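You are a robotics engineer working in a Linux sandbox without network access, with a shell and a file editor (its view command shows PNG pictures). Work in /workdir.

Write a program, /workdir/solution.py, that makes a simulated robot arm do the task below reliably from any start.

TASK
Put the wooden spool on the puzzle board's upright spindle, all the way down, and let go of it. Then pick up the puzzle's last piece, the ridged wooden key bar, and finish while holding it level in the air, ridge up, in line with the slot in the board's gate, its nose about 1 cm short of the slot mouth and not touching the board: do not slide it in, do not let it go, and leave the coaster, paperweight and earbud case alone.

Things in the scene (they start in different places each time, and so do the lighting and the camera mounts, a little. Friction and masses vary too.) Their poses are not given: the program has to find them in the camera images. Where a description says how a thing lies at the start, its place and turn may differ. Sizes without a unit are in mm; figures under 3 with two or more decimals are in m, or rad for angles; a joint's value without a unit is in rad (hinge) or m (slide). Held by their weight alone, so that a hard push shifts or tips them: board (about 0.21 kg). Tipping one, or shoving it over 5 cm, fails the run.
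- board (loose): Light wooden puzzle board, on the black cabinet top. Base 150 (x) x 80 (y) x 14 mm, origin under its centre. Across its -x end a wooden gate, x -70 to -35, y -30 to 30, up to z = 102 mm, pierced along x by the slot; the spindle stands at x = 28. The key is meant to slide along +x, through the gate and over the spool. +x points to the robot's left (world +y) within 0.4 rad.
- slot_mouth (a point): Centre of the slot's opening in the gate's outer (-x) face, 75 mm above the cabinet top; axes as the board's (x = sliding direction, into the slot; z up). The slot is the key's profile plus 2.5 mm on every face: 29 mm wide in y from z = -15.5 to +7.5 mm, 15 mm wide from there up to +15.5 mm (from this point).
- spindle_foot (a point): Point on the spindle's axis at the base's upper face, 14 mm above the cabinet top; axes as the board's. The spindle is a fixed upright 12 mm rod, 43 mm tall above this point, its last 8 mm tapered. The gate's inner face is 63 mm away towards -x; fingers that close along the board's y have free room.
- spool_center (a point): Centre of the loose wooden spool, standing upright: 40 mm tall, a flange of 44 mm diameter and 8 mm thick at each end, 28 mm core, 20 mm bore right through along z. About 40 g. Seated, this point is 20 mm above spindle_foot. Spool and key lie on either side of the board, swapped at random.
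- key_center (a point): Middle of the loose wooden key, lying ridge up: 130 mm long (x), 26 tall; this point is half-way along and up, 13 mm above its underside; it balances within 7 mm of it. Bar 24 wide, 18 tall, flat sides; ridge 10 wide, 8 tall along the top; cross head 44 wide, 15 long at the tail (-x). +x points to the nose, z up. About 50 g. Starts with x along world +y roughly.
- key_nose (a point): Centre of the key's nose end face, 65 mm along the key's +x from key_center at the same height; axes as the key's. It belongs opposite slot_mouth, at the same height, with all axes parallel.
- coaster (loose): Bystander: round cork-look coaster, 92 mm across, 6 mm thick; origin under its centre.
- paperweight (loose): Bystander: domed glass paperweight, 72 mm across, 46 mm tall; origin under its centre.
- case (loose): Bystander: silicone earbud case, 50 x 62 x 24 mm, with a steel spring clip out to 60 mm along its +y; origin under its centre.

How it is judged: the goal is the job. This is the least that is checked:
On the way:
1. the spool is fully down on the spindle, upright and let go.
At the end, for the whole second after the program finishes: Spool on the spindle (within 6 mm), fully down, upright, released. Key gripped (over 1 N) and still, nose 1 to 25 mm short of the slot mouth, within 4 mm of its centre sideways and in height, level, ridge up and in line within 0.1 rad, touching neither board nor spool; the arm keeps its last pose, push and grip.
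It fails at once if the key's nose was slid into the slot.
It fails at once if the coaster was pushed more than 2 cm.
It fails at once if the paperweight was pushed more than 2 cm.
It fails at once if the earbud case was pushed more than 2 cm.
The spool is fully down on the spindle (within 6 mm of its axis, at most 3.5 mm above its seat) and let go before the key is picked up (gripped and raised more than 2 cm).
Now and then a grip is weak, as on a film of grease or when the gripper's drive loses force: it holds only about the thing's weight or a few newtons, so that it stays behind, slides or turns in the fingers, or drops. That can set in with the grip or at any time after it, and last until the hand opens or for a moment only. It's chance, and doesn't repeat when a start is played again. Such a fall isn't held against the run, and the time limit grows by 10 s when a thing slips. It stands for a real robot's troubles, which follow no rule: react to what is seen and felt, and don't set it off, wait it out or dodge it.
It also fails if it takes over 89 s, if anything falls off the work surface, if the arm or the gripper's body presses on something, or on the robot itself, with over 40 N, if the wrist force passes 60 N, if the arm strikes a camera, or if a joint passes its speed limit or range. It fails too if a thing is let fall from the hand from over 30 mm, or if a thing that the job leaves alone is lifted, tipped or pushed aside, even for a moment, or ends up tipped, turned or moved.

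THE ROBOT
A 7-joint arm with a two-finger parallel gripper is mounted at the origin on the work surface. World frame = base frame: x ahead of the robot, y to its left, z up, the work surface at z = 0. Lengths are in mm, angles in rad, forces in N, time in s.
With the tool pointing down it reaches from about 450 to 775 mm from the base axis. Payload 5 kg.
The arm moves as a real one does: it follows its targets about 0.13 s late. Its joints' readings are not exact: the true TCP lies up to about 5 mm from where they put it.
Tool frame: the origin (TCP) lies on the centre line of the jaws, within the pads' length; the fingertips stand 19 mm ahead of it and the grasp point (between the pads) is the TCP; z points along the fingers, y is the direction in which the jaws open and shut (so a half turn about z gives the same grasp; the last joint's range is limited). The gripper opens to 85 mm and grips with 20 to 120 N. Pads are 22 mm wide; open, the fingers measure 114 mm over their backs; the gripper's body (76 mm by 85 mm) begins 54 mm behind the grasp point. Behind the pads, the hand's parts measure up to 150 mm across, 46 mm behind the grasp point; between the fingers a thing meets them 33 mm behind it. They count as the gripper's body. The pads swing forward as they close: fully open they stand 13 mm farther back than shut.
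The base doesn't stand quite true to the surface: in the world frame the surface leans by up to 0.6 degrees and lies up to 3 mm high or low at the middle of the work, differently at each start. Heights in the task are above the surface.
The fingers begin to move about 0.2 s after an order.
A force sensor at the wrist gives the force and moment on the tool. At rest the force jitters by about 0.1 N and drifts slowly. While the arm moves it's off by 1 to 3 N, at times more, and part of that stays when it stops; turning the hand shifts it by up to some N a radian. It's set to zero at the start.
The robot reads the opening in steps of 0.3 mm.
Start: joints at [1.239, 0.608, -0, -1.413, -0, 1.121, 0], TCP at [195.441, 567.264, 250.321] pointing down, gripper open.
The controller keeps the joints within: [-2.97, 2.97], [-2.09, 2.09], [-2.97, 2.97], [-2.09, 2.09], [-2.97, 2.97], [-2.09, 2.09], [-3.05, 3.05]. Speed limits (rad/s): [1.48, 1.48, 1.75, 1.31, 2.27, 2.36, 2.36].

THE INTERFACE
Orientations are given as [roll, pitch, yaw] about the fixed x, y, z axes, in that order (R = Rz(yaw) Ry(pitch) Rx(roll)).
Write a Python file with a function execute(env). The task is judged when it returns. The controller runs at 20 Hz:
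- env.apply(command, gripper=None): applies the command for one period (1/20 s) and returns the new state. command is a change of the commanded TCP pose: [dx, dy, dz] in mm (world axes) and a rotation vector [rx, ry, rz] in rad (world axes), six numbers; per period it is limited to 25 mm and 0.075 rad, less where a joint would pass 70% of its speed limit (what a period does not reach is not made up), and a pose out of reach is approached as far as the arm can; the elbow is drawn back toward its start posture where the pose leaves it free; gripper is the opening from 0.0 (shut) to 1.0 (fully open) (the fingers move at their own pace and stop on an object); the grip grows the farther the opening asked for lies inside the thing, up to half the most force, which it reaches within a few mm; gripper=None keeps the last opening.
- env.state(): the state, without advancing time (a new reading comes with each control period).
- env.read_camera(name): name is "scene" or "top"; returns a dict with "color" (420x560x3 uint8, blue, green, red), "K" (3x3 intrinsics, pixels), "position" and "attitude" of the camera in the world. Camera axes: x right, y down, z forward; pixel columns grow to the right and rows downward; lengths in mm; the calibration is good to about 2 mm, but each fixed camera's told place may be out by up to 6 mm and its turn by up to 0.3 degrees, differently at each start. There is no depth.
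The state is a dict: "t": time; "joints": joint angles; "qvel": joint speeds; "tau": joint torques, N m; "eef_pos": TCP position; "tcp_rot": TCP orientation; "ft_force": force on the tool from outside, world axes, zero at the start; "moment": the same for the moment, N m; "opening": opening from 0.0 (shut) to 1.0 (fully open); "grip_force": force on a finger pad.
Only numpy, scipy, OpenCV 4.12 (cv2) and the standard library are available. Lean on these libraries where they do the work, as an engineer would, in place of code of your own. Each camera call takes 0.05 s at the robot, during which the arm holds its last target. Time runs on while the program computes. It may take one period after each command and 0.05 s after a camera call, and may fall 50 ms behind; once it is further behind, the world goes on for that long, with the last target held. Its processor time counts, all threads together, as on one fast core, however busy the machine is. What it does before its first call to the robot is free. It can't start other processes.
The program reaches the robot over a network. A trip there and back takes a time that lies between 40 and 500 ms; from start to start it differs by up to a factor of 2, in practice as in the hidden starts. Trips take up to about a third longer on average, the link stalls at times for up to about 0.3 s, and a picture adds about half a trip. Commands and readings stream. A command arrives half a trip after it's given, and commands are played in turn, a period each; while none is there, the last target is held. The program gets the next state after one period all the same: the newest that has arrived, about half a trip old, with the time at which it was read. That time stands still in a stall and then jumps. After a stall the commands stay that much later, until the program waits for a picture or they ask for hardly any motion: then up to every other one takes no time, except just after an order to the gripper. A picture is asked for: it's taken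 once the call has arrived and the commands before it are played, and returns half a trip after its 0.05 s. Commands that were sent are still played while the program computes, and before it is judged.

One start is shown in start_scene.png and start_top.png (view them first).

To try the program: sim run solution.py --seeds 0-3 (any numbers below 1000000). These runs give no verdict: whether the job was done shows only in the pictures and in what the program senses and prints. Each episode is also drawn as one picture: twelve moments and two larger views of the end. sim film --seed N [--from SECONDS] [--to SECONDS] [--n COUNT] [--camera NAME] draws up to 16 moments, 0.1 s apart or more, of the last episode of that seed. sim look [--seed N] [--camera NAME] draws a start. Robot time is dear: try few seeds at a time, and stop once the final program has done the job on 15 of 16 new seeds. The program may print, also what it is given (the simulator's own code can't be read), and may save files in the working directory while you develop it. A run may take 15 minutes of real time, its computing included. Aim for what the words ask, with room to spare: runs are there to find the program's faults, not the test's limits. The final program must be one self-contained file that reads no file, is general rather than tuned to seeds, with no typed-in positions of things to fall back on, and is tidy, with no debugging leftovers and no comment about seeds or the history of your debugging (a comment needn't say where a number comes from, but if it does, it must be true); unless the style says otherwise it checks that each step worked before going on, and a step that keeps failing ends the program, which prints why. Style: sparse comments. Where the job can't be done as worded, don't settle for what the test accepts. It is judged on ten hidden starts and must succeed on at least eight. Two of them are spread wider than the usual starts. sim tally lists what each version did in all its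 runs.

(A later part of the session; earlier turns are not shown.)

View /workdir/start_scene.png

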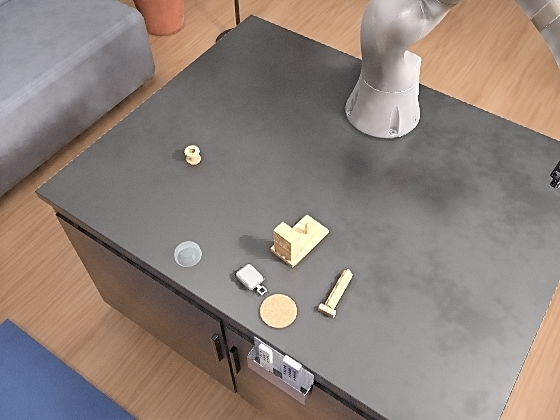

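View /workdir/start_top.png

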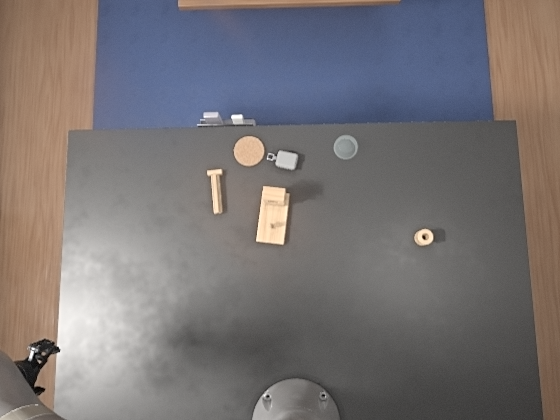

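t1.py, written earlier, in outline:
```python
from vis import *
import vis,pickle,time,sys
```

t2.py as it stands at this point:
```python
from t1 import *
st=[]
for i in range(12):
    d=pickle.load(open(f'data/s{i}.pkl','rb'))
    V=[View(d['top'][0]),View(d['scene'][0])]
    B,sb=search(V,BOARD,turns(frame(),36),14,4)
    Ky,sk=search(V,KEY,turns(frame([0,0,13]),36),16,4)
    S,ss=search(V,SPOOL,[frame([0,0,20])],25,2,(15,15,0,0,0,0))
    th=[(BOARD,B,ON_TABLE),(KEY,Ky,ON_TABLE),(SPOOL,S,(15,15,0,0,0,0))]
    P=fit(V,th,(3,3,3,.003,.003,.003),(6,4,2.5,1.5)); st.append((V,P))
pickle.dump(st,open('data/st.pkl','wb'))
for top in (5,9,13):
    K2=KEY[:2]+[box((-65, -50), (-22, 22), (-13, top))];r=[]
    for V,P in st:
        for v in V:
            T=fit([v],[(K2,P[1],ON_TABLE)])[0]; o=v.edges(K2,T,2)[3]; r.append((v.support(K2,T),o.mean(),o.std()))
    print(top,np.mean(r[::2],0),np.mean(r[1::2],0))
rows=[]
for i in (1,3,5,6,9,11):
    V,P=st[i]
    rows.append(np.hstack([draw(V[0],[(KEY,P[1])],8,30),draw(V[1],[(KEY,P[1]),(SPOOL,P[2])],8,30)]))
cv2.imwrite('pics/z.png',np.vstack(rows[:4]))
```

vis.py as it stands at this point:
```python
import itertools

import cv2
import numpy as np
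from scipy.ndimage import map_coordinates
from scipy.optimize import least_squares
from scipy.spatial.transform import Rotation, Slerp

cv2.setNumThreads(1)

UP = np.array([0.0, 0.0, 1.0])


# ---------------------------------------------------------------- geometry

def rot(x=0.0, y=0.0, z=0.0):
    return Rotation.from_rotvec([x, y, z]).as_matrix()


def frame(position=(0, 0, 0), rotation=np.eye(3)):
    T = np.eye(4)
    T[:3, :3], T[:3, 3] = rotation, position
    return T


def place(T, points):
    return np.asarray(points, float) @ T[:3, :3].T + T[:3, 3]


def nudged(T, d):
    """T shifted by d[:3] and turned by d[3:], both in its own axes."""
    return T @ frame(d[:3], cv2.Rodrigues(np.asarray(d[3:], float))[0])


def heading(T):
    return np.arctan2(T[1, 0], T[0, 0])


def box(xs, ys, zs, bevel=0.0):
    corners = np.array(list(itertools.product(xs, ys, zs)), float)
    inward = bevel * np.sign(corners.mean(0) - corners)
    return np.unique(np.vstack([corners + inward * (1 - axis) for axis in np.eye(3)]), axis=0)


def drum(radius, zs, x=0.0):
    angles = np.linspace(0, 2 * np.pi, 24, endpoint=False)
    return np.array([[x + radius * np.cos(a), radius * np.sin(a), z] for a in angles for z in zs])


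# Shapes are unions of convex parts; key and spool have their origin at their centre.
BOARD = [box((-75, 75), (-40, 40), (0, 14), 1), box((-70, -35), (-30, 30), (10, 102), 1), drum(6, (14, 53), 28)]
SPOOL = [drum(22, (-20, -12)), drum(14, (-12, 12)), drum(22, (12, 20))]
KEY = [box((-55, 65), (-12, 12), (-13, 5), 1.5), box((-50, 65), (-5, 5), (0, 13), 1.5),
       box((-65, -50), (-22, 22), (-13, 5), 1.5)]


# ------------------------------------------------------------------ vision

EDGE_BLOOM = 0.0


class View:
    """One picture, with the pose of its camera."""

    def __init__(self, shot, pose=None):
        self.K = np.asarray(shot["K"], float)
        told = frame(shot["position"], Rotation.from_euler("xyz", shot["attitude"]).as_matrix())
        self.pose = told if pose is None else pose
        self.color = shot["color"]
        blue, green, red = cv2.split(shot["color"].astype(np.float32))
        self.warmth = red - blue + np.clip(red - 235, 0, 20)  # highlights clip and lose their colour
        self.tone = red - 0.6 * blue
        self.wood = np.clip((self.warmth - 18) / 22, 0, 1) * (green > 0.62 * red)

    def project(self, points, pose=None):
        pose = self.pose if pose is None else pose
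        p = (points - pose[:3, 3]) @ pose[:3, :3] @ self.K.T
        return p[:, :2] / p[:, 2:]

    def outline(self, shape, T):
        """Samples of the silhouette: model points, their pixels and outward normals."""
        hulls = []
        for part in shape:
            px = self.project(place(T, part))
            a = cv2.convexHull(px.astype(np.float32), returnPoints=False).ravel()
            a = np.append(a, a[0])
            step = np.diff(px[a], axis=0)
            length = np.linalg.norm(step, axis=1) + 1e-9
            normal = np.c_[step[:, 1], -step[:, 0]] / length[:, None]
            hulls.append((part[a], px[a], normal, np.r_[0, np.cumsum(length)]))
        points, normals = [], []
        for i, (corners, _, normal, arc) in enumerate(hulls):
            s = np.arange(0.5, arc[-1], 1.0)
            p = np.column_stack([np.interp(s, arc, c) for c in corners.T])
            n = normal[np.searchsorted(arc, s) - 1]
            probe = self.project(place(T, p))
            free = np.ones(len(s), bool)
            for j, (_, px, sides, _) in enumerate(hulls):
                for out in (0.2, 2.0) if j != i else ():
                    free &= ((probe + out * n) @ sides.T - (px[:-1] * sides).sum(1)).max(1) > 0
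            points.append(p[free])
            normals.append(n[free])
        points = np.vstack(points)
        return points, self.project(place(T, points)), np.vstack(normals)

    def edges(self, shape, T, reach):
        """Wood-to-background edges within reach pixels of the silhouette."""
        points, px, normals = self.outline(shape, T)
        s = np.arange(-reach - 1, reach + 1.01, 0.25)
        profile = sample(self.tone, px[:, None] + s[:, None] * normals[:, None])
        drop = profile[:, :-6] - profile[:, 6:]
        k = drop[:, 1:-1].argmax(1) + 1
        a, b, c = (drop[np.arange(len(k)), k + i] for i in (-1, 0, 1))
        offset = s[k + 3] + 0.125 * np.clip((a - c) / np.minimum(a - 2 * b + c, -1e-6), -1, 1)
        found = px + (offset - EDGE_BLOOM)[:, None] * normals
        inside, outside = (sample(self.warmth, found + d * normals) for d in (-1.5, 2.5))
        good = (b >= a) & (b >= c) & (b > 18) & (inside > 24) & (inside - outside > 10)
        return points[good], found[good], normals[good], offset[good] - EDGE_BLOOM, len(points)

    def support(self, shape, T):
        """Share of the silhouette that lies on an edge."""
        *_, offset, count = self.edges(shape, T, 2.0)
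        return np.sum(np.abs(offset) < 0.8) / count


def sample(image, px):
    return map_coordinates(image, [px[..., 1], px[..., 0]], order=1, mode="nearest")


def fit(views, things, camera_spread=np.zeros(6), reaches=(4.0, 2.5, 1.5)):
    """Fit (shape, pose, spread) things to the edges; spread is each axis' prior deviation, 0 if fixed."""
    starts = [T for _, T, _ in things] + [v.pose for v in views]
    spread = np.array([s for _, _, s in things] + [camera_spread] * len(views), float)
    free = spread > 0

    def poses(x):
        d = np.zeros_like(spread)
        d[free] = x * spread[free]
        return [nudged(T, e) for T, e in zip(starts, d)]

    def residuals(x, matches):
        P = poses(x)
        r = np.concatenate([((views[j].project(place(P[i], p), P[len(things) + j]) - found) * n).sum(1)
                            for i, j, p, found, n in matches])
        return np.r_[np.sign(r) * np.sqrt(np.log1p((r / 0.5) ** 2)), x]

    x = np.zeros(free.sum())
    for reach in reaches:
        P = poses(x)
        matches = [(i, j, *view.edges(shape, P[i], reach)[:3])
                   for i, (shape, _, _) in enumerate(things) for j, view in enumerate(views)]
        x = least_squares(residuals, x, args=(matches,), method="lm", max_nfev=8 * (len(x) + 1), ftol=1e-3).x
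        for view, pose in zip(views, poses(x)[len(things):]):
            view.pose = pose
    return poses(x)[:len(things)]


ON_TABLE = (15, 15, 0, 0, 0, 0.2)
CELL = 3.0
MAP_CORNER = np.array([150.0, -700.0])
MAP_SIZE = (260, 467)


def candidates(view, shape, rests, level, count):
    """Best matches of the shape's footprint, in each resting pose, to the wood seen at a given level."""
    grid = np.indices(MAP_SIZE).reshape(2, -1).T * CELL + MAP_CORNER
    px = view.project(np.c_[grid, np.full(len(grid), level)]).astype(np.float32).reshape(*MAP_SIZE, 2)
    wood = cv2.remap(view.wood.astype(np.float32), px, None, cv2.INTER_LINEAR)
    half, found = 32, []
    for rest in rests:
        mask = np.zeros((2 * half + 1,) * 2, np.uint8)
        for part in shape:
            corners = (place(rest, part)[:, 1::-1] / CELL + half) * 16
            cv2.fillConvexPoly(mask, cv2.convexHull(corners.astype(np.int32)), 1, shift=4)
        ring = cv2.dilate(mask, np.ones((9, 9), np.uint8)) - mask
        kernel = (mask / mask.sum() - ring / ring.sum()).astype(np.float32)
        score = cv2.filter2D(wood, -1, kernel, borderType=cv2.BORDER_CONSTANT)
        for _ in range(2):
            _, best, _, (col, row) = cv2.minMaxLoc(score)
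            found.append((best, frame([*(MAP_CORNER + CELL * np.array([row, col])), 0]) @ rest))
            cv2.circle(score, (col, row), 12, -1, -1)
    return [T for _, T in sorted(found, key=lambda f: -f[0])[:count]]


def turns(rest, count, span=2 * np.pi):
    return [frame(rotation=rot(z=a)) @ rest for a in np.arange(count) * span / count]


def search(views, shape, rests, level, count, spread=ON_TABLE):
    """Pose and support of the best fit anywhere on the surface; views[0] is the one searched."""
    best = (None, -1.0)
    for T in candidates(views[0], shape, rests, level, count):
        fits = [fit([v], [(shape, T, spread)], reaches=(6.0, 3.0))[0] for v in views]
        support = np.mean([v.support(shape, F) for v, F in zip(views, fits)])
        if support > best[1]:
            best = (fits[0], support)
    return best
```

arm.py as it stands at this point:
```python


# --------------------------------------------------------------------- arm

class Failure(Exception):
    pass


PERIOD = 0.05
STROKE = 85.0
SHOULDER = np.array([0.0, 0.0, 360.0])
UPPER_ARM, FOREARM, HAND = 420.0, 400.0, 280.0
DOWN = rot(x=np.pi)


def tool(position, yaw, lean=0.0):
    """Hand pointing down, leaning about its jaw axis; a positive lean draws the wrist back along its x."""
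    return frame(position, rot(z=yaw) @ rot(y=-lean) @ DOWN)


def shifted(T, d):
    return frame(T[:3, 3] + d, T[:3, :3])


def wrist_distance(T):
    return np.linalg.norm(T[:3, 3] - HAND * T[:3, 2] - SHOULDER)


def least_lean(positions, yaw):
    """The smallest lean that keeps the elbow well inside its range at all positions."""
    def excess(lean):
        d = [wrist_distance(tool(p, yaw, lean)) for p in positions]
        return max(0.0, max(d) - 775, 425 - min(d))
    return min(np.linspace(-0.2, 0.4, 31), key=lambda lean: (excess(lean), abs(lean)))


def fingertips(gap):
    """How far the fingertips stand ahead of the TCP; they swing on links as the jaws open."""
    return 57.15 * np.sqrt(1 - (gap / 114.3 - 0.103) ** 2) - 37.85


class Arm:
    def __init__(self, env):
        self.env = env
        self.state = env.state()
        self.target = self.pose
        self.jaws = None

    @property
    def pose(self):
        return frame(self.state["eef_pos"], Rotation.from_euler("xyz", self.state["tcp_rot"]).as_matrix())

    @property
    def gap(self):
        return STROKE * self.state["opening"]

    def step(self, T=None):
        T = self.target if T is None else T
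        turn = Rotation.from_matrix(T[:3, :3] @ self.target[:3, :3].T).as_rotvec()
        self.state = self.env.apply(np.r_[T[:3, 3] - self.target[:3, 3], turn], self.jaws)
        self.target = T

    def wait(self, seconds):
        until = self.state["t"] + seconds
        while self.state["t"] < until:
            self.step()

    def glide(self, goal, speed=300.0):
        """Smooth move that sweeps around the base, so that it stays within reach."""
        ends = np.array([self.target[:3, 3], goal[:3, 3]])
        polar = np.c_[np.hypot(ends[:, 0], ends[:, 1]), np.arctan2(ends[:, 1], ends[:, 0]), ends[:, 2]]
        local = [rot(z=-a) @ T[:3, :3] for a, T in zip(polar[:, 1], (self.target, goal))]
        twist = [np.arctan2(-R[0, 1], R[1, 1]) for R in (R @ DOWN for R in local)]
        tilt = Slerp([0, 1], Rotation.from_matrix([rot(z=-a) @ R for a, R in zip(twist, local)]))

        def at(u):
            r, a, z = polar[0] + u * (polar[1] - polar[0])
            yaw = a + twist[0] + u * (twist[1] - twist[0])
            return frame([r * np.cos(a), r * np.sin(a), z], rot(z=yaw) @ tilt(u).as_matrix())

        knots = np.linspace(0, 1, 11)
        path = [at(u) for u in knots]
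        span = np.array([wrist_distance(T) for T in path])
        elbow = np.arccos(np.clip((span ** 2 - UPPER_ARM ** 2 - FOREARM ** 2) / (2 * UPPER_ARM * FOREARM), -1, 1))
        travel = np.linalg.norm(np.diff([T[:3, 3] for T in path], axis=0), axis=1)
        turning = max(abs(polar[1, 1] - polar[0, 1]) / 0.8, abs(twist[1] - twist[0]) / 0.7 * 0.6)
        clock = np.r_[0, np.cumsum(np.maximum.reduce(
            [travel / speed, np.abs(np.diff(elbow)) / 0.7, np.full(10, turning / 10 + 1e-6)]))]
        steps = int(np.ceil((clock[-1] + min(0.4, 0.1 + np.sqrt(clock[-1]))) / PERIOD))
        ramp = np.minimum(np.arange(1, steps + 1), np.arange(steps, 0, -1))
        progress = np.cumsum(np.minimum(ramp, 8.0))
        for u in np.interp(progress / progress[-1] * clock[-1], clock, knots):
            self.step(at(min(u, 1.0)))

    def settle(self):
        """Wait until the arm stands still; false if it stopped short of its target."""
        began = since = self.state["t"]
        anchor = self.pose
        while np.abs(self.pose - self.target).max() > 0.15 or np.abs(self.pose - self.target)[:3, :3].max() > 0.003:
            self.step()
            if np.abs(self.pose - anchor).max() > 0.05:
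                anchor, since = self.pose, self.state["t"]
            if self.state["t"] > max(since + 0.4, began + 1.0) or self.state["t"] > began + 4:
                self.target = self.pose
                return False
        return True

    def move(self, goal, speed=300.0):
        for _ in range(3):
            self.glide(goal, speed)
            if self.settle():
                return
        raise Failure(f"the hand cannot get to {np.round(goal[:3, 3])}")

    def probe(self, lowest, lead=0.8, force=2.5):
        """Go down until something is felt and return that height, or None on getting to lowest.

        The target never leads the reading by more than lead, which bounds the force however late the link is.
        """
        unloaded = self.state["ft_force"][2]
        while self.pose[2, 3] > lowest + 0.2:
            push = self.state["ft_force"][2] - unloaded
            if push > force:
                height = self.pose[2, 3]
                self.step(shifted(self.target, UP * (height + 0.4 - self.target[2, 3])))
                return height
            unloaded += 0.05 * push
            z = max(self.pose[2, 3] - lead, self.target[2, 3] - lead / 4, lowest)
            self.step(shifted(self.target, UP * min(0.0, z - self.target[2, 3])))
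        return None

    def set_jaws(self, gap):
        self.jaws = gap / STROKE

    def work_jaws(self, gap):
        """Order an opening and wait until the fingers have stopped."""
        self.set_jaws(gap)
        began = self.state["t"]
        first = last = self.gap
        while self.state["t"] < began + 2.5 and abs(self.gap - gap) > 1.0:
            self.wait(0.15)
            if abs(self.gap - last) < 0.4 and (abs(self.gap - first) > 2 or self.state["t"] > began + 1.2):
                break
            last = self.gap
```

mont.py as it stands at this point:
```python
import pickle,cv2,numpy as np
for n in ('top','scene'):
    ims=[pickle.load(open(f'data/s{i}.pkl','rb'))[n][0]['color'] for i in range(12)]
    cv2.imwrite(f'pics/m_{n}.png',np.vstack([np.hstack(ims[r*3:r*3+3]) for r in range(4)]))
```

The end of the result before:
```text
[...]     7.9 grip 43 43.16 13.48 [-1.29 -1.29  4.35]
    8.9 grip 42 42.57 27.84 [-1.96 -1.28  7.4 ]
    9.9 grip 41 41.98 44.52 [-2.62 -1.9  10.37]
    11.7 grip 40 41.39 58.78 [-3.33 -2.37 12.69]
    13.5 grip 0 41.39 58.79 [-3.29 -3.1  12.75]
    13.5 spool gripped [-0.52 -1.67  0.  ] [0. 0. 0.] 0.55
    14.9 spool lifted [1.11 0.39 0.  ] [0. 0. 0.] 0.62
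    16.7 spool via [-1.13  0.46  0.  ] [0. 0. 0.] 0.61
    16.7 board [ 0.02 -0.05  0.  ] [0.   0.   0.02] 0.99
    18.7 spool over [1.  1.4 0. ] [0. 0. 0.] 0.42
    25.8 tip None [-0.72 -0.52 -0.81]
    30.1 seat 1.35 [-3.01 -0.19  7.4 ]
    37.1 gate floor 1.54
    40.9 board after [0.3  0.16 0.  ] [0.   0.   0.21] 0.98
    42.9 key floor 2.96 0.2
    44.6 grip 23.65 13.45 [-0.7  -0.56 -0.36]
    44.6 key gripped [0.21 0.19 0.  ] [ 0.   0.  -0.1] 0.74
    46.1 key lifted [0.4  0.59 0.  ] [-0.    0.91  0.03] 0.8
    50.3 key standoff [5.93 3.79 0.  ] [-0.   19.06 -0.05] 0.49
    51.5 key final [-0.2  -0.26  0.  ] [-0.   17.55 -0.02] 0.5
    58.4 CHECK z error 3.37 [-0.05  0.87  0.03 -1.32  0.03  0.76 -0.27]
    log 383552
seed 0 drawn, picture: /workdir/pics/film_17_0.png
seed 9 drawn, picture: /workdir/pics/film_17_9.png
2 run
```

```bash
cd /workdir; cat > show.py <<'E'
import sys,pickle
from t1 import *
def show(k,out='pics/z.png',z=5,h=38,only=None):
    L,P,N=pickle.load(open(f'data/r{k}.pkl','rb'));ims=[]
    for tag,i,pose,shape,T,F,arm in N:
        if only and only not in tag: continue
        im=draw(View(P[i][2],pose),[(shape,F)],z,h);cv2.putText(im,tag,(4,16),0,.55,(0,255,255),1);ims.append(im)
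    while len(ims)%5: ims.append(ims[0]*0)
    return np.vstack([np.hstack(ims[i:i+5]) for i in range(0,len(ims),5)])
if __name__=='__main__': cv2.imwrite('pics/z.png',np.vstack([show(k) for k in sys.argv[1:]]))
E
python3 show.py 382043 383552
```

View /workdir/pics/z.png

View /workdir/pics/film_17_9.png

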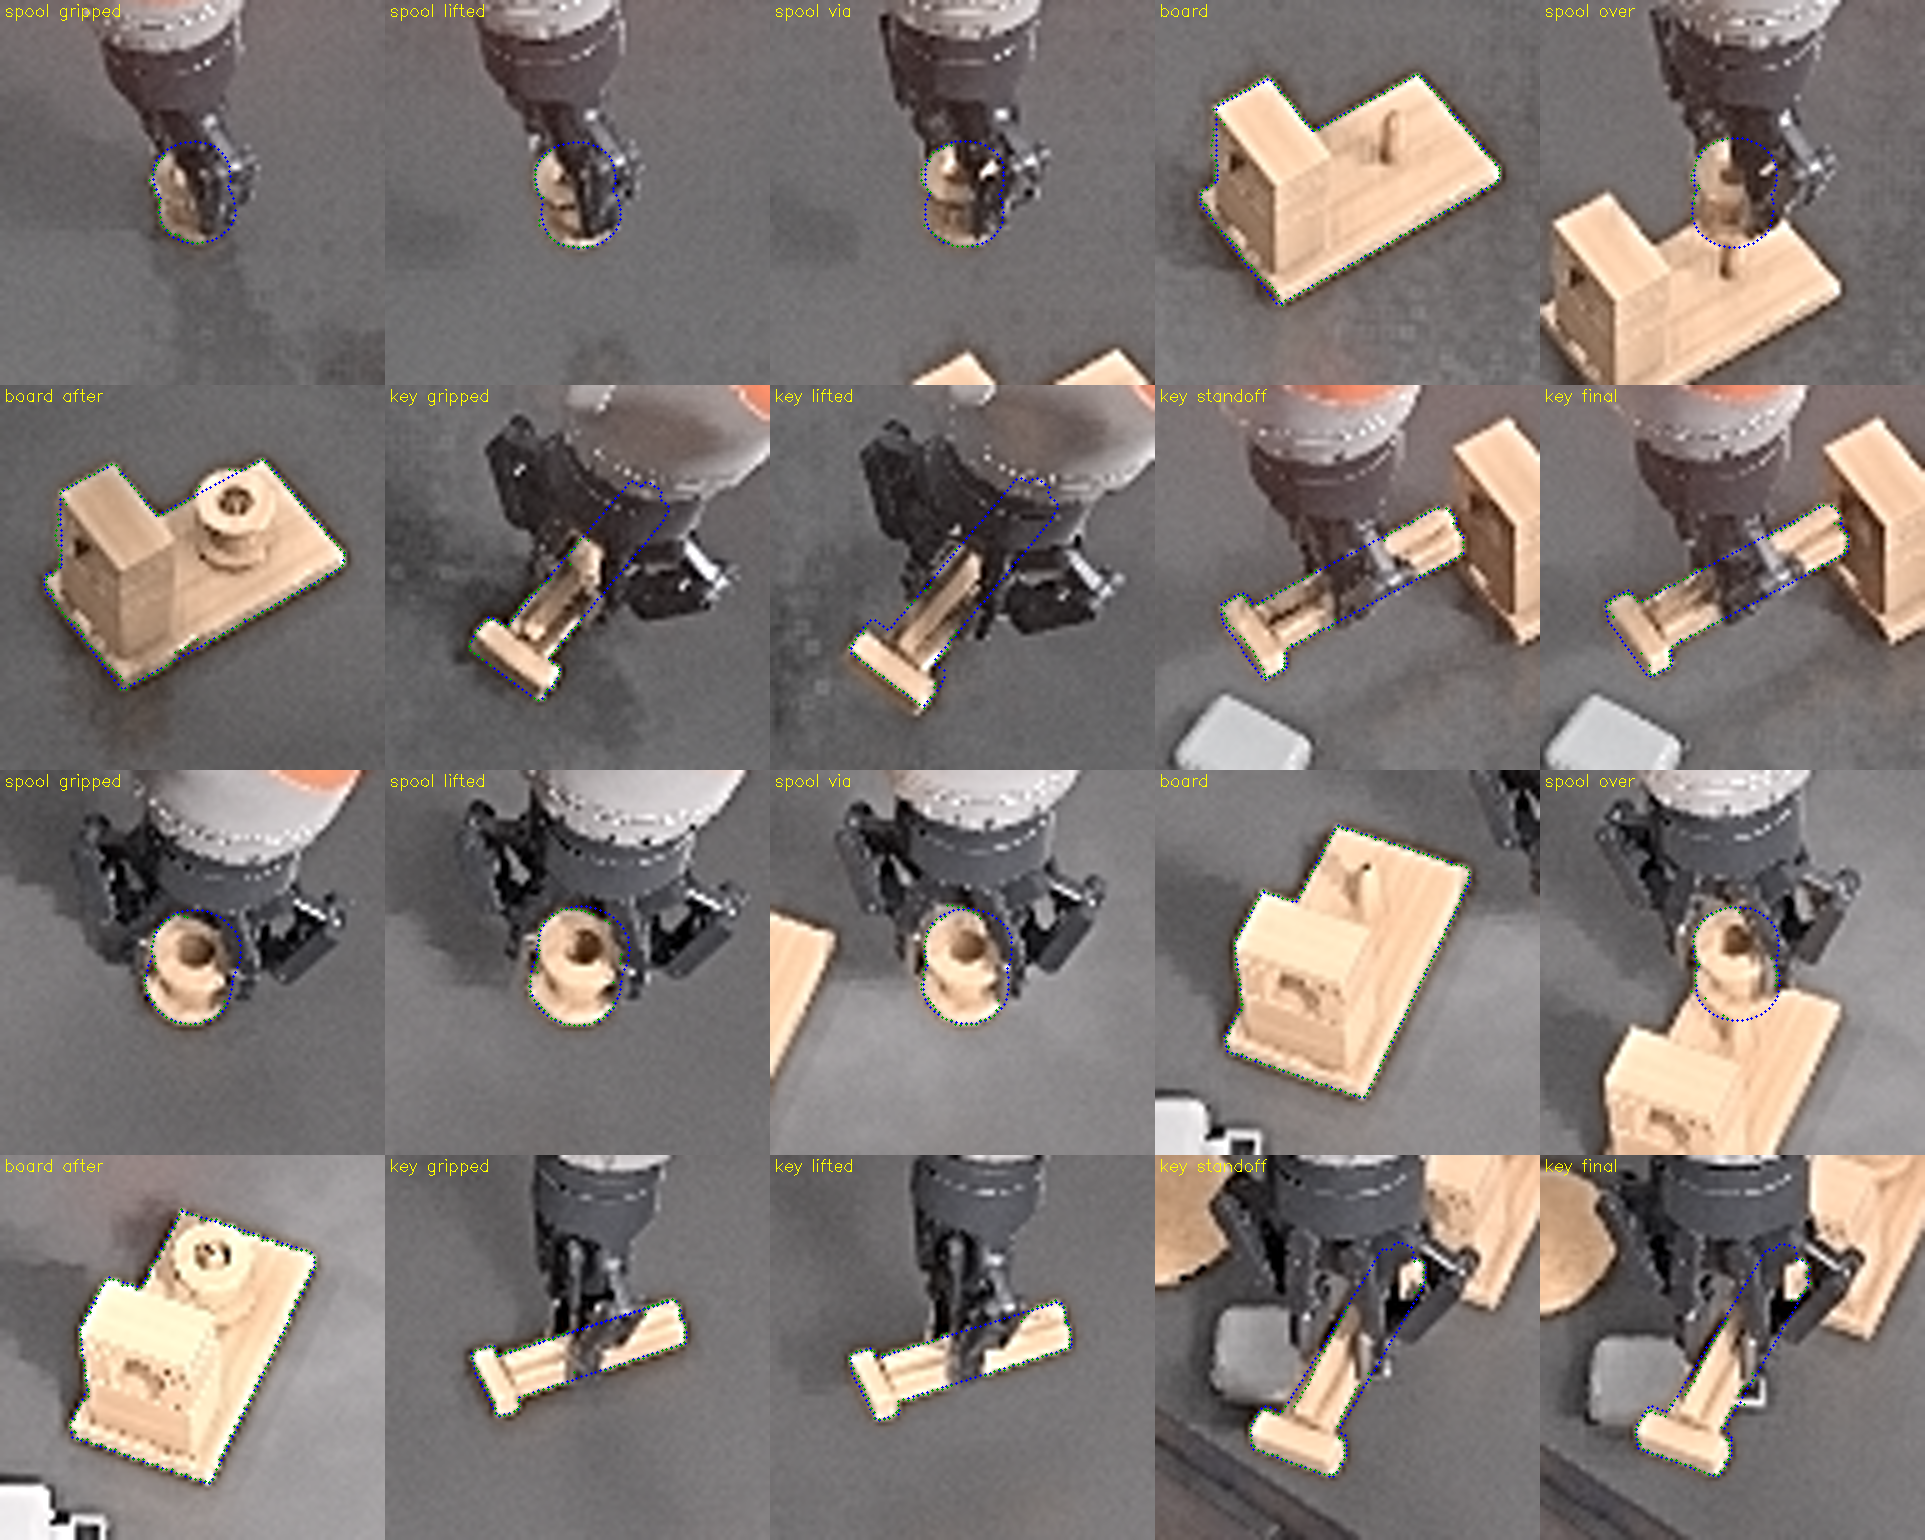

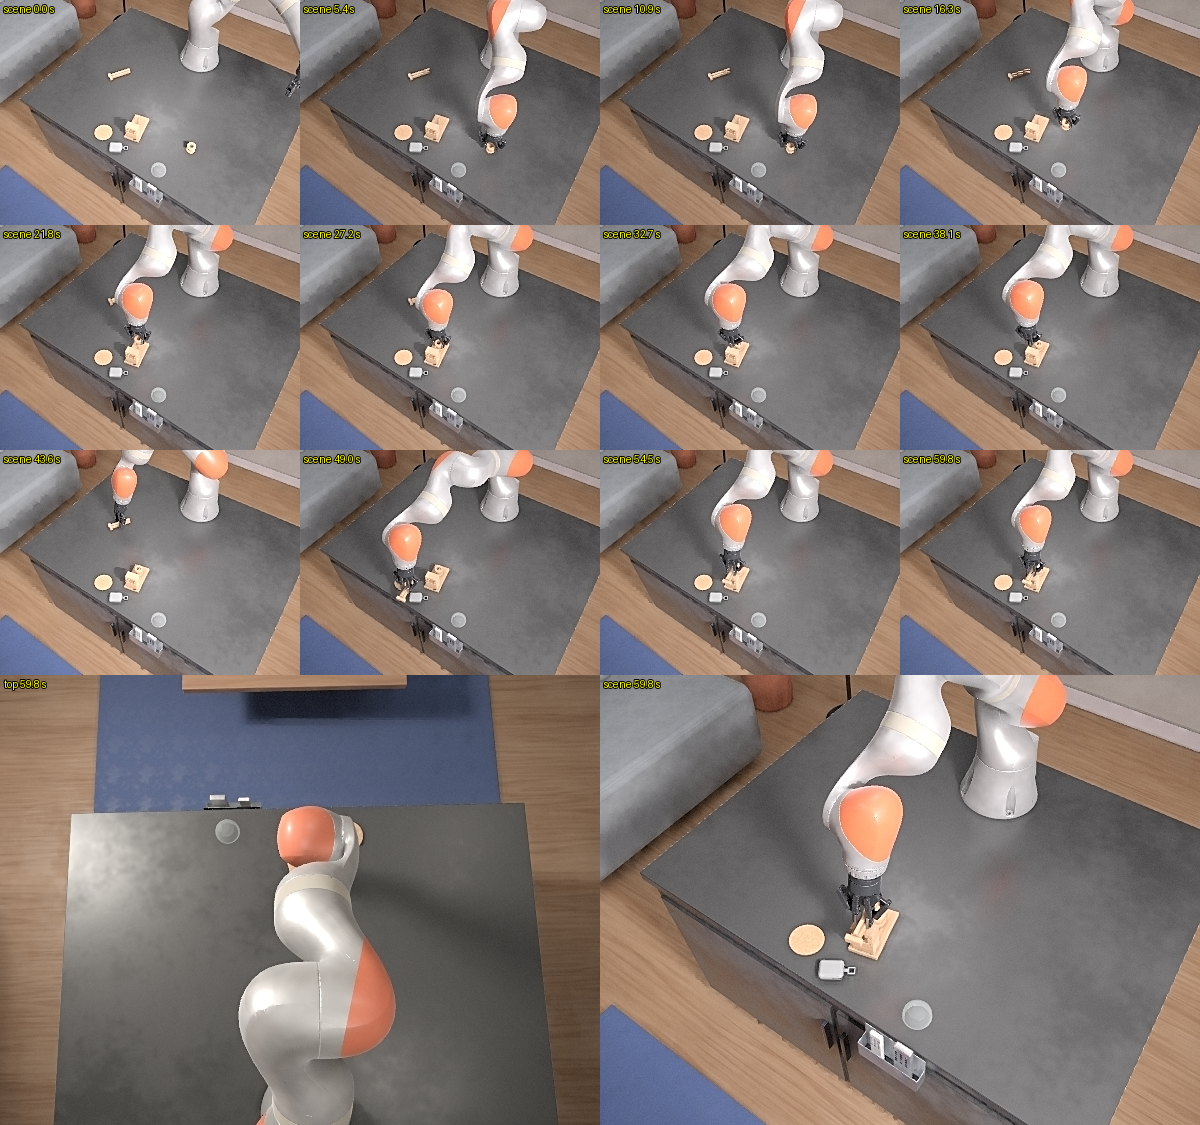

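```bash
cd /workdir; python3 - <<'E'
import pickle,numpy as np
np.set_printoptions(linewidth=200,suppress=True,precision=2,threshold=99999)
L,P,N=pickle.load(open('data/r383552.pkl','rb'))
print(L[(L[:,0]>43)&(L[:,0]<58.5)][::5,:9])
for n in N[6:]: print(n[0],n[6][:3,2],n[6][:3,3])
E
sim film --seed 9 --from 44 --to 52 --n 8
```

```text
[[  43.01  403.28 -326.37   19.6    -3.94    2.     13.51    0.65    7.1 ]
 [  43.25  403.19 -326.31   22.98   -0.71   -0.1    -0.66    0.65    0.  ]
 [  43.49  403.24 -326.32   26.27   -0.96   -0.51   -0.52    0.65    0.  ]
 [  43.76  403.21 -326.31   26.39   -0.73   -0.62   -0.55    0.65    0.  ]
 [  44.    403.22 -326.31   26.4    -0.67   -0.69   -0.76    0.4     0.  ]
 [  44.26  403.35 -326.43   26.56   -0.96   -0.46    3.3     0.26   60.19]
 [  44.51  403.23 -326.3    26.4    -0.82   -0.55   -0.46    0.28   13.46]
 [  45.02  403.17 -326.3    26.52   -0.62   -0.33   -1.49    0.28   13.37]
 [  45.27  403.15 -326.23   34.29   -0.29   -0.7    -1.5     0.28   13.36]
 [  45.52  403.24 -326.32   59.29   -1.35   -0.37   -1.19    0.28   13.37]
 [  45.75  403.3  -326.36   81.36   -0.39   -0.68    0.27    0.28   13.37]
 [  46.02  403.23 -326.32   88.21   -0.67   -0.66   -1.04    0.28   13.37]
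 [  46.53  403.24 -326.27   88.37   -0.94   -0.57   -0.94    0.28   13.37]
 [  46.79  418.25 -324.41   88.32   -2.48   -0.56   -0.85    0.28   13.37]
 [  47.05  468.65 -314.58   88.17   -1.37   -0.89   -1.91    0.28   13.37]
 [  47.3   526.53 -296.69   87.97   -0.77   -1.48   -0.01    0.28   13.37]
 [  47.55  582.04 -272.67   87.81    0.11   -1.98   -0.09    0.28   13.37]
 [  47.79  632.03 -244.9    87.64   -0.42   -0.49   -1.38    0.28   13.37]
 [  48.04  682.14 -210.47   87.48   -0.68   -0.32    0.11    0.28   13.37]
 [  48.3   730.4  -170.14   87.31   -0.93    0.34   -0.88    0.28   13.37]
 [  48.55  772.31 -128.28   87.17   -0.8    -0.99   -1.19    0.28   13.37]
 [  48.8   806.25  -88.52   87.01   -0.22   -0.53   -1.28    0.28   13.37]
 [  49.05  824.58  -64.24   86.88    0.78   -0.33   -0.32    0.28   13.37]
 [  49.28  827.28  -55.86   86.87   -0.02   -1.16   -0.82    0.28   13.37]
 [  49.54  823.17  -33.59   86.91   -0.64   -1.05   -1.12    0.28   13.37]
 [  49.8   815.86   -1.31   86.94    0.04   -0.14   -0.97    0.28   13.37]
 [  50.04  810.47   19.16   86.96   -0.66   -0.1    -1.14    0.28   13.37]
 [  50.3   809.25   23.33   86.94   -0.63   -0.79   -0.71    0.28   13.37]
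 [  50.82  808.97   23.31   86.92   -0.46   -0.57   -0.58    0.28   13.37]
 [  51.05  803.31   21.15   86.89    0.16   -0.91   -0.81    0.28   13.37]
 [  51.31  794.64   17.78   86.97   -0.56   -0.84   -1.02    0.28   13.37]
 [  52.04  793.54   17.41   86.93   -0.48   -0.53   -0.64    0.28   13.37]
 [  52.29  793.44   17.4    90.81   -0.68   -0.83   -1.41    0.28   13.37]
 [  52.54  793.6    17.4   116.22    0.06   -1.06   -0.15    0.28   13.37]
 [  52.81  793.36   17.32  135.72    0.3     0.04   -0.42    0.28   13.37]
 [  53.06  783.02   14.77  136.19   -0.08   -0.44   -1.06    0.28   13.37]
 [  53.3   756.69    8.36  134.56   -0.29   -0.38   -1.51    0.28   13.37]
 [  53.56  722.11    0.62  132.38   -1.53    0.02   -2.31    0.28   13.37]
 [  53.81  702.3    -3.48  131.13   -1.3    -0.12   -1.14    0.28   13.37]
 [  54.05  700.     -3.85  130.96   -0.37   -0.63   -0.77    0.28   13.37]
 [  54.3   699.95   -3.9   130.81   -0.85   -0.43   -0.65    0.28   13.37]
 [  54.55  699.93   -3.9   130.26   -0.43   -0.42   -0.54    0.28   13.37]
 [  54.81  699.94   -3.9   129.73   -0.44   -0.36   -0.81    0.28   13.37]
 [  55.06  699.93   -3.89  129.23   -0.64   -0.46   -0.83    0.28   13.37]
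 [  55.31  699.93   -3.9   128.74   -0.17   -0.65   -0.93    0.28   13.36]
 [  55.56  699.94   -3.9   128.25   -0.17   -0.72   -0.79    0.28   13.37]
 [  55.8   699.93   -3.91  127.77   -0.14   -0.32   -1.04    0.28   13.37]
 [  56.05  699.94   -3.89  127.27   -0.03   -0.44   -0.82    0.28   13.37]
 [  56.29  699.93   -3.9   126.8    -0.22   -0.65   -0.83    0.28   13.37]
 [  56.54  699.93   -3.89  126.3    -0.36   -0.54   -0.78    0.28   13.39]
 [  56.8   700.     -3.89  125.88   -0.68   -0.43    0.87    0.28   13.78]
 [  57.06  700.01   -3.88  125.47   -0.61   -0.51    0.94    0.28   13.99]
 [  57.31  700.02   -3.87  125.06   -0.51   -0.49    1.21    0.28   14.21]
 [  57.56  700.01   -3.88  124.65   -0.44   -0.53    1.25    0.28   14.42]
 [  57.81  700.01   -3.88  124.27   -0.54   -0.5     1.16    0.28   13.67]
 [  58.06  700.01   -3.89  124.07   -0.58   -0.7     1.03    0.28   13.45]
 [  58.31  700.04   -3.87  123.66   -0.98   -0.17    3.04    0.28   13.67]]
key gripped [ 0.17 -0.1  -0.98] [ 403.23 -326.31   26.41]
key lifted [ 0.17 -0.1  -0.98] [ 403.23 -326.3    88.29]
key standoff [ 0.19  0.04 -0.98] [809.25  23.33  86.94]
key final [ 0.19  0.04 -0.98] [793.64  17.49  86.96]
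picture: /workdir/pics/part_0_9.png
```

```bash
cd /workdir; python3 - <<'E'
s=open('vis.py').read()
a=s.index("# Shapes are unions"); b=s.index("# ------------------------------------------------------------------ vision")
s=s[:a]+'''# Unions of convex parts. The rims of the tops show even where a shaded side fades into the surface.
Shape = namedtuple("Shape", "name parts tops")
BOARD = Shape("board",
              [box((-75, 75), (-40, 40), (0, 14), 1), box((-70, -35), (-30, 30), (10, 102), 1), drum(6, (14, 53), 28)],
              [box((-69.5, -35.5), (-29.5, 29.5), (101.5, 101.6))])
SPOOL = Shape("spool", [drum(22, (-20, -12)), drum(14, (-12, 12)), drum(22, (12, 20))], [drum(21.5, (19.5, 19.6))])
KEY = Shape("key",
            [box((-55, 65), (-12, 12), (-13, 5), 1.5), box((-50, 65), (-5, 5), (0, 13), 1.5),
             box((-65, -50), (-22, 22), (-13, 5), 1.5)],
            [box((-55, 64.5), (-11.5, 11.5), (4.4, 4.5)), box((-50, 64.5), (-4.5, 4.5), (4.4, 12.5)),
             box((-64.5, -50.5), (-21.5, 21.5), (4.4, 4.5))])


'''+s[b:]
s=s.replace("import itertools\n","import itertools\nfrom collections import namedtuple\n")
s=s.replace('''    def outline(self, shape, T):
        """Samples of the silhouette: model points, their pixels and outward normals."""
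        hulls = []
        for part in shape:''','''    def silhouette(self, parts, T):
        """Samples along the silhouette: model points, their pixels and outward normals."""
        hulls = []
        for part in parts:''')
a=s.index("    def edges(");b=s.index("def sample(")
s=s[:a]+'''    def outline(self, shape, T):
        """The silhouette, followed by those rims that lie well inside it."""
        outer, rims = self.silhouette(shape.parts, T), self.silhouette(shape.tops, T)
        inner = cdist(rims[1], outer[1]).min(1) > 1.8
        return [np.vstack([a, b[inner]]) for a, b in zip(outer, rims)]

    def edges(self, shape, T, reach):
        """Edges with wood on their inner side, within reach pixels of the outline."""
        points, px, normals = self.outline(shape, T)
        s = np.arange(-reach - 1, reach + 1.01, 0.25)
        profile = sample(self.tone, px[:, None] + s[:, None] * normals[:, None])
        drop = profile[:, :-6] - profile[:, 6:]
        k = drop[:, 1:-1].argmax(1) + 1
        a, b, c = (drop[np.arange(len(k)), k + i] for i in (-1, 0, 1))
        offset = s[k + 3] + 0.125 * np.clip((a - c) / np.minimum(a - 2 * b + c, -1e-6), -1, 1)
        found = px + offset[:, None] * normals
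        good = (b >= a) & (b >= c) & (b > 18) & (sample(self.warmth, found - 1.5 * normals) > 24)
        return points[good], found[good], normals[good], offset[good], len(points)

    def support(self, shape, T):
        """Share of the outline that lies on an edge."""
        *_, offset, count = self.edges(shape, T, 1.5)
        return np.sum(np.abs(offset) < 0.8) / count

    def snap(self, shape, guesses, radius=5.0):
        """The guess, slid at constant height by up to radius pixels, whose outline covers the most edge."""
        steps = np.arange(-radius, radius + 0.1, 0.5)
        shifts = np.array(list(itertools.product(steps, steps)))
        scored = []
        for T in guesses:
            _, px, normals = self.outline(shape, T)
            p = px + shifts[:, None]
            drop = sample(self.tone, p - 0.75 * normals) - sample(self.tone, p + 0.75 * normals)
            score = (np.clip(drop / 60, 0, 1) * (sample(self.warmth, p - 1.5 * normals) > 24)).mean(1)
            scored.append((score.max(), shifts[score.argmax()], T))
        _, shift, T = max(scored, key=lambda s: s[0])
        px = self.project(T[:3, 3] + np.diag([1.0, 1.0, 0.0]))
        return shifted(T, [*np.linalg.solve((px[:2] - px[2]).T, shift), 0])


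'''+s[b:]
s=s.replace("EDGE_BLOOM = 0.0\n\n\n","")
s=s.replace("        for part in shape:\n            corners","        for part in shape.parts:\n            corners")
s=s.replace("from scipy.spatial.transform","from scipy.spatial.distance import cdist\nfrom scipy.spatial.transform")
s=s.replace('''def nudged(''','''def shifted(T, d):
    return frame(T[:3, 3] + d, T[:3, :3])


def nudged(''')
a=s.index("def search(")
s=s[:a]+'''def track(view, shape, guesses, spread, radius=5.0):
    return fit([view], [(shape, view.snap(shape, guesses, radius), spread)])[0]


def search(views, shape, rests, level, spread):
    """The best fit anywhere on the surface, as each view sees it, and its support; views[0] is searched."""
    results = []
    for T in candidates(views[0], shape, rests, level, 4):
        first = track(views[0], shape, [T], spread, 3.0)
        fits = [first] + [track(v, shape, [first], spread, 7.0) for v in views[1:]]
        results.append((fits, np.mean([v.support(shape, F) for v, F in zip(views, fits)])))
    return max(results, key=lambda r: r[1])
'''
s=s.replace("reaches=(4.0, 2.5, 1.5)","reaches=(2.0, 1.5)")
open('vis.py','w').write(s)
s=open('arm.py').read()
s=s.replace('''def shifted(T, d):
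    return frame(T[:3, 3] + d, T[:3, :3])


''','')
open('arm.py','w').write(s)
E
cat > t4.py <<'E'
from t1 import *
np.set_printoptions(linewidth=200,suppress=True,precision=2)
ims=[]
for k in (382043,383552):
    L,P,N=pickle.load(open(f'data/r{k}.pkl','rb'))
    for tag,i,pose,shape,T,F,arm in N:
        sh={'k':KEY,'s':SPOOL,'b':BOARD}[tag[0]];v=View(P[i][2],pose);t=time.process_time()
        G=track(v,sh,[T],{'k':(9,9,0,0,0,.005),'s':(9,9,0,0,0,0),'b':ON_TABLE}[tag[0]])
        o=[tag,(G-T)[:2,3],'%.3f %.2f'%(heading(G)-heading(T),v.support(sh,G)),'%.2fs'%(time.process_time()-t)]
        if tag[0]=='k':
            H=track(v,sh,[T@frame(rotation=rot(y=p)) for p in np.linspace(-.3,.3,7)],(9,9,0,0,.1,.005));o+=[(H-T)[:2,3],'%.3f %.2f'%(-H[2,0],v.support(sh,H))]
        print(*o);ims.append(draw(v,[(sh,G)],5,38))
cv2.imwrite('pics/z.png',np.vstack([np.hstack(ims[i:i+5]) for i in range(0,len(ims),5)]))
for i in range(12):
    d=pickle.load(open(f'data/s{i}.pkl','rb'));t=time.process_time()
    V=[View(d['top'][0]),View(d['scene'][0])]
    B,sb=search(V,BOARD,turns(frame(),36),14,ON_TABLE)
    Ky,sk=search(V,KEY,turns(frame([0,0,13]),36),16,ON_TABLE)
    S,ss=search(V,SPOOL,[frame([0,0,20])],25,(15,15,0,0,0,0))
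    print(i,np.array([sb,sk,ss]),[(x[1]-x[0])[:2,3] for x in (B,Ky,S)],np.array([100*(heading(x[1])-heading(x[0])) for x in (B,Ky)]),B[0][:2,3],'%.2f'%(time.process_time()-t))
E
OMP_NUM_THREADS=1 python3 t4.py
```

View /workdir/pics/z.png

```text
spool gripped [-0.96 -2.97] 0.000 0.34 0.02s
spool lifted [0.9  1.98] 0.000 0.37 0.02s
spool via [ 0.65 -0.14] 0.000 0.41 0.02s
board [ 0.31 -0.13] -0.007 0.84 0.04s
spool over [ 3.97 -0.52] 0.000 0.29 0.02s
board after [ 0.51 -0.23] 0.001 0.84 0.03s
key gripped [ 0.14 -3.21] -0.001 0.53 0.03s [-1.51 -3.15] -0.055 0.51
key lifted [ 0.71 -0.47] 0.002 0.39 0.03s [-2.06 -0.49] -0.082 0.38
key standoff [-2.31 -2.43] 0.000 0.50 0.04s [-2.34 -2.44] 0.003 0.50
key final [ 1.4  -0.72] -0.001 0.46 0.03s [ 1.24 -0.66] 0.006 0.46
spool gripped [ 0.02 -1.76] 0.000 0.47 0.02s
spool lifted [1.64 0.45] 0.000 0.56 0.02s
spool via [-1.06  0.45] 0.000 0.52 0.02s
board [ 0.02 -0.04] 0.000 0.78 0.04s
spool over [1.26 1.51] 0.000 0.38 0.02s
board after [0.31 0.16] 0.002 0.77 0.05s
key gripped [0.21 0.19] -0.000 0.60 0.03s [0.22 0.2 ] 0.002 0.60
key lifted [0.4  0.57] -0.002 0.60 0.03s [0.4 0.6] 0.009 0.60
key standoff [1.52 4.28] -0.001 0.35 0.04s [5.94 3.99] 0.196 0.38
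key final [-3.77  0.49] -0.003 0.35 0.05s [-0.22  0.3 ] 0.179 0.38
0 [0.84 0.78 0.85] [array([-18.26,  -2.37]), array([-19.58,  -2.37]), array([-16.4 ,  -2.03])] [-0.08  0.21] [534.8   46.24] 2.81
1 [0.83 0.93 0.86] [array([ 8.55, -6.93]), array([ 7.36, -8.66]), array([ 9.1 , -5.26])] [0.12 0.46] [574.86 205.15] 1.97
2 [0.85 0.84 0.84] [array([-6.98,  8.15]), array([-7.24,  4.68]), array([-4.56, 10.99])] [-0.55 -0.05] [621.12  16.15] 1.98
3 [0.85 0.89 0.84] [array([3.92, 3.83]), array([2.17, 2.2 ]), array([4.11, 5.75])] [ 0.14 -0.4 ] [441.2   99.21] 2.15
4 [0.85 0.83 0.85] [array([-5.39, -2.01]), array([-4.84, -1.34]), array([-1.85, -4.61])] [   0.73 -624.87] [523.48  97.64] 2.03
5 [0.89 0.81 0.84] [array([-1.73, -5.26]), array([ 3.33, -5.52]), array([-4.41, -5.31])] [0.74 1.38] [538.65 154.95] 1.99
6 [0.85 0.92 0.84] [array([ 4.58, -0.05]), array([5.7 , 1.27]), array([4.78, 0.17])] [0.04 0.3 ] [498.45 127.39] 1.96
7 [0.8  0.78 0.85] [array([-7.69,  4.04]), array([-6.65,  4.78]), array([-7.04,  4.39])] [-0.39 -1.22] [463.51  98.1 ] 2.00
8 [0.75 0.86 0.85] [array([4.22, 0.06]), array([5.21, 0.52]), array([ 5.5, -0.6])] [-0.16 -0.38] [651.89   4.79] 1.93
9 [0.88 0.89 0.89] [array([-8.06,  4.21]), array([-8.09,  4.95]), array([-8.57,  3.68])] [-0.06  0.66] [657.9  -11.55] 2.65
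10 [0.81 0.91 0.83] [array([1.85, 5.07]), array([1.74, 3.88]), array([3.56, 5.46])] [ 0.41 -0.05] [511.64  10.9 ] 2.08
11 [0.89 0.83 0.85] [array([ 3.46, -3.04]), array([ 3.52, -3.2 ]), array([ 5.33, -2.47])] [-0.55 -0.06] [602.61 -18.  ] 1.97
```

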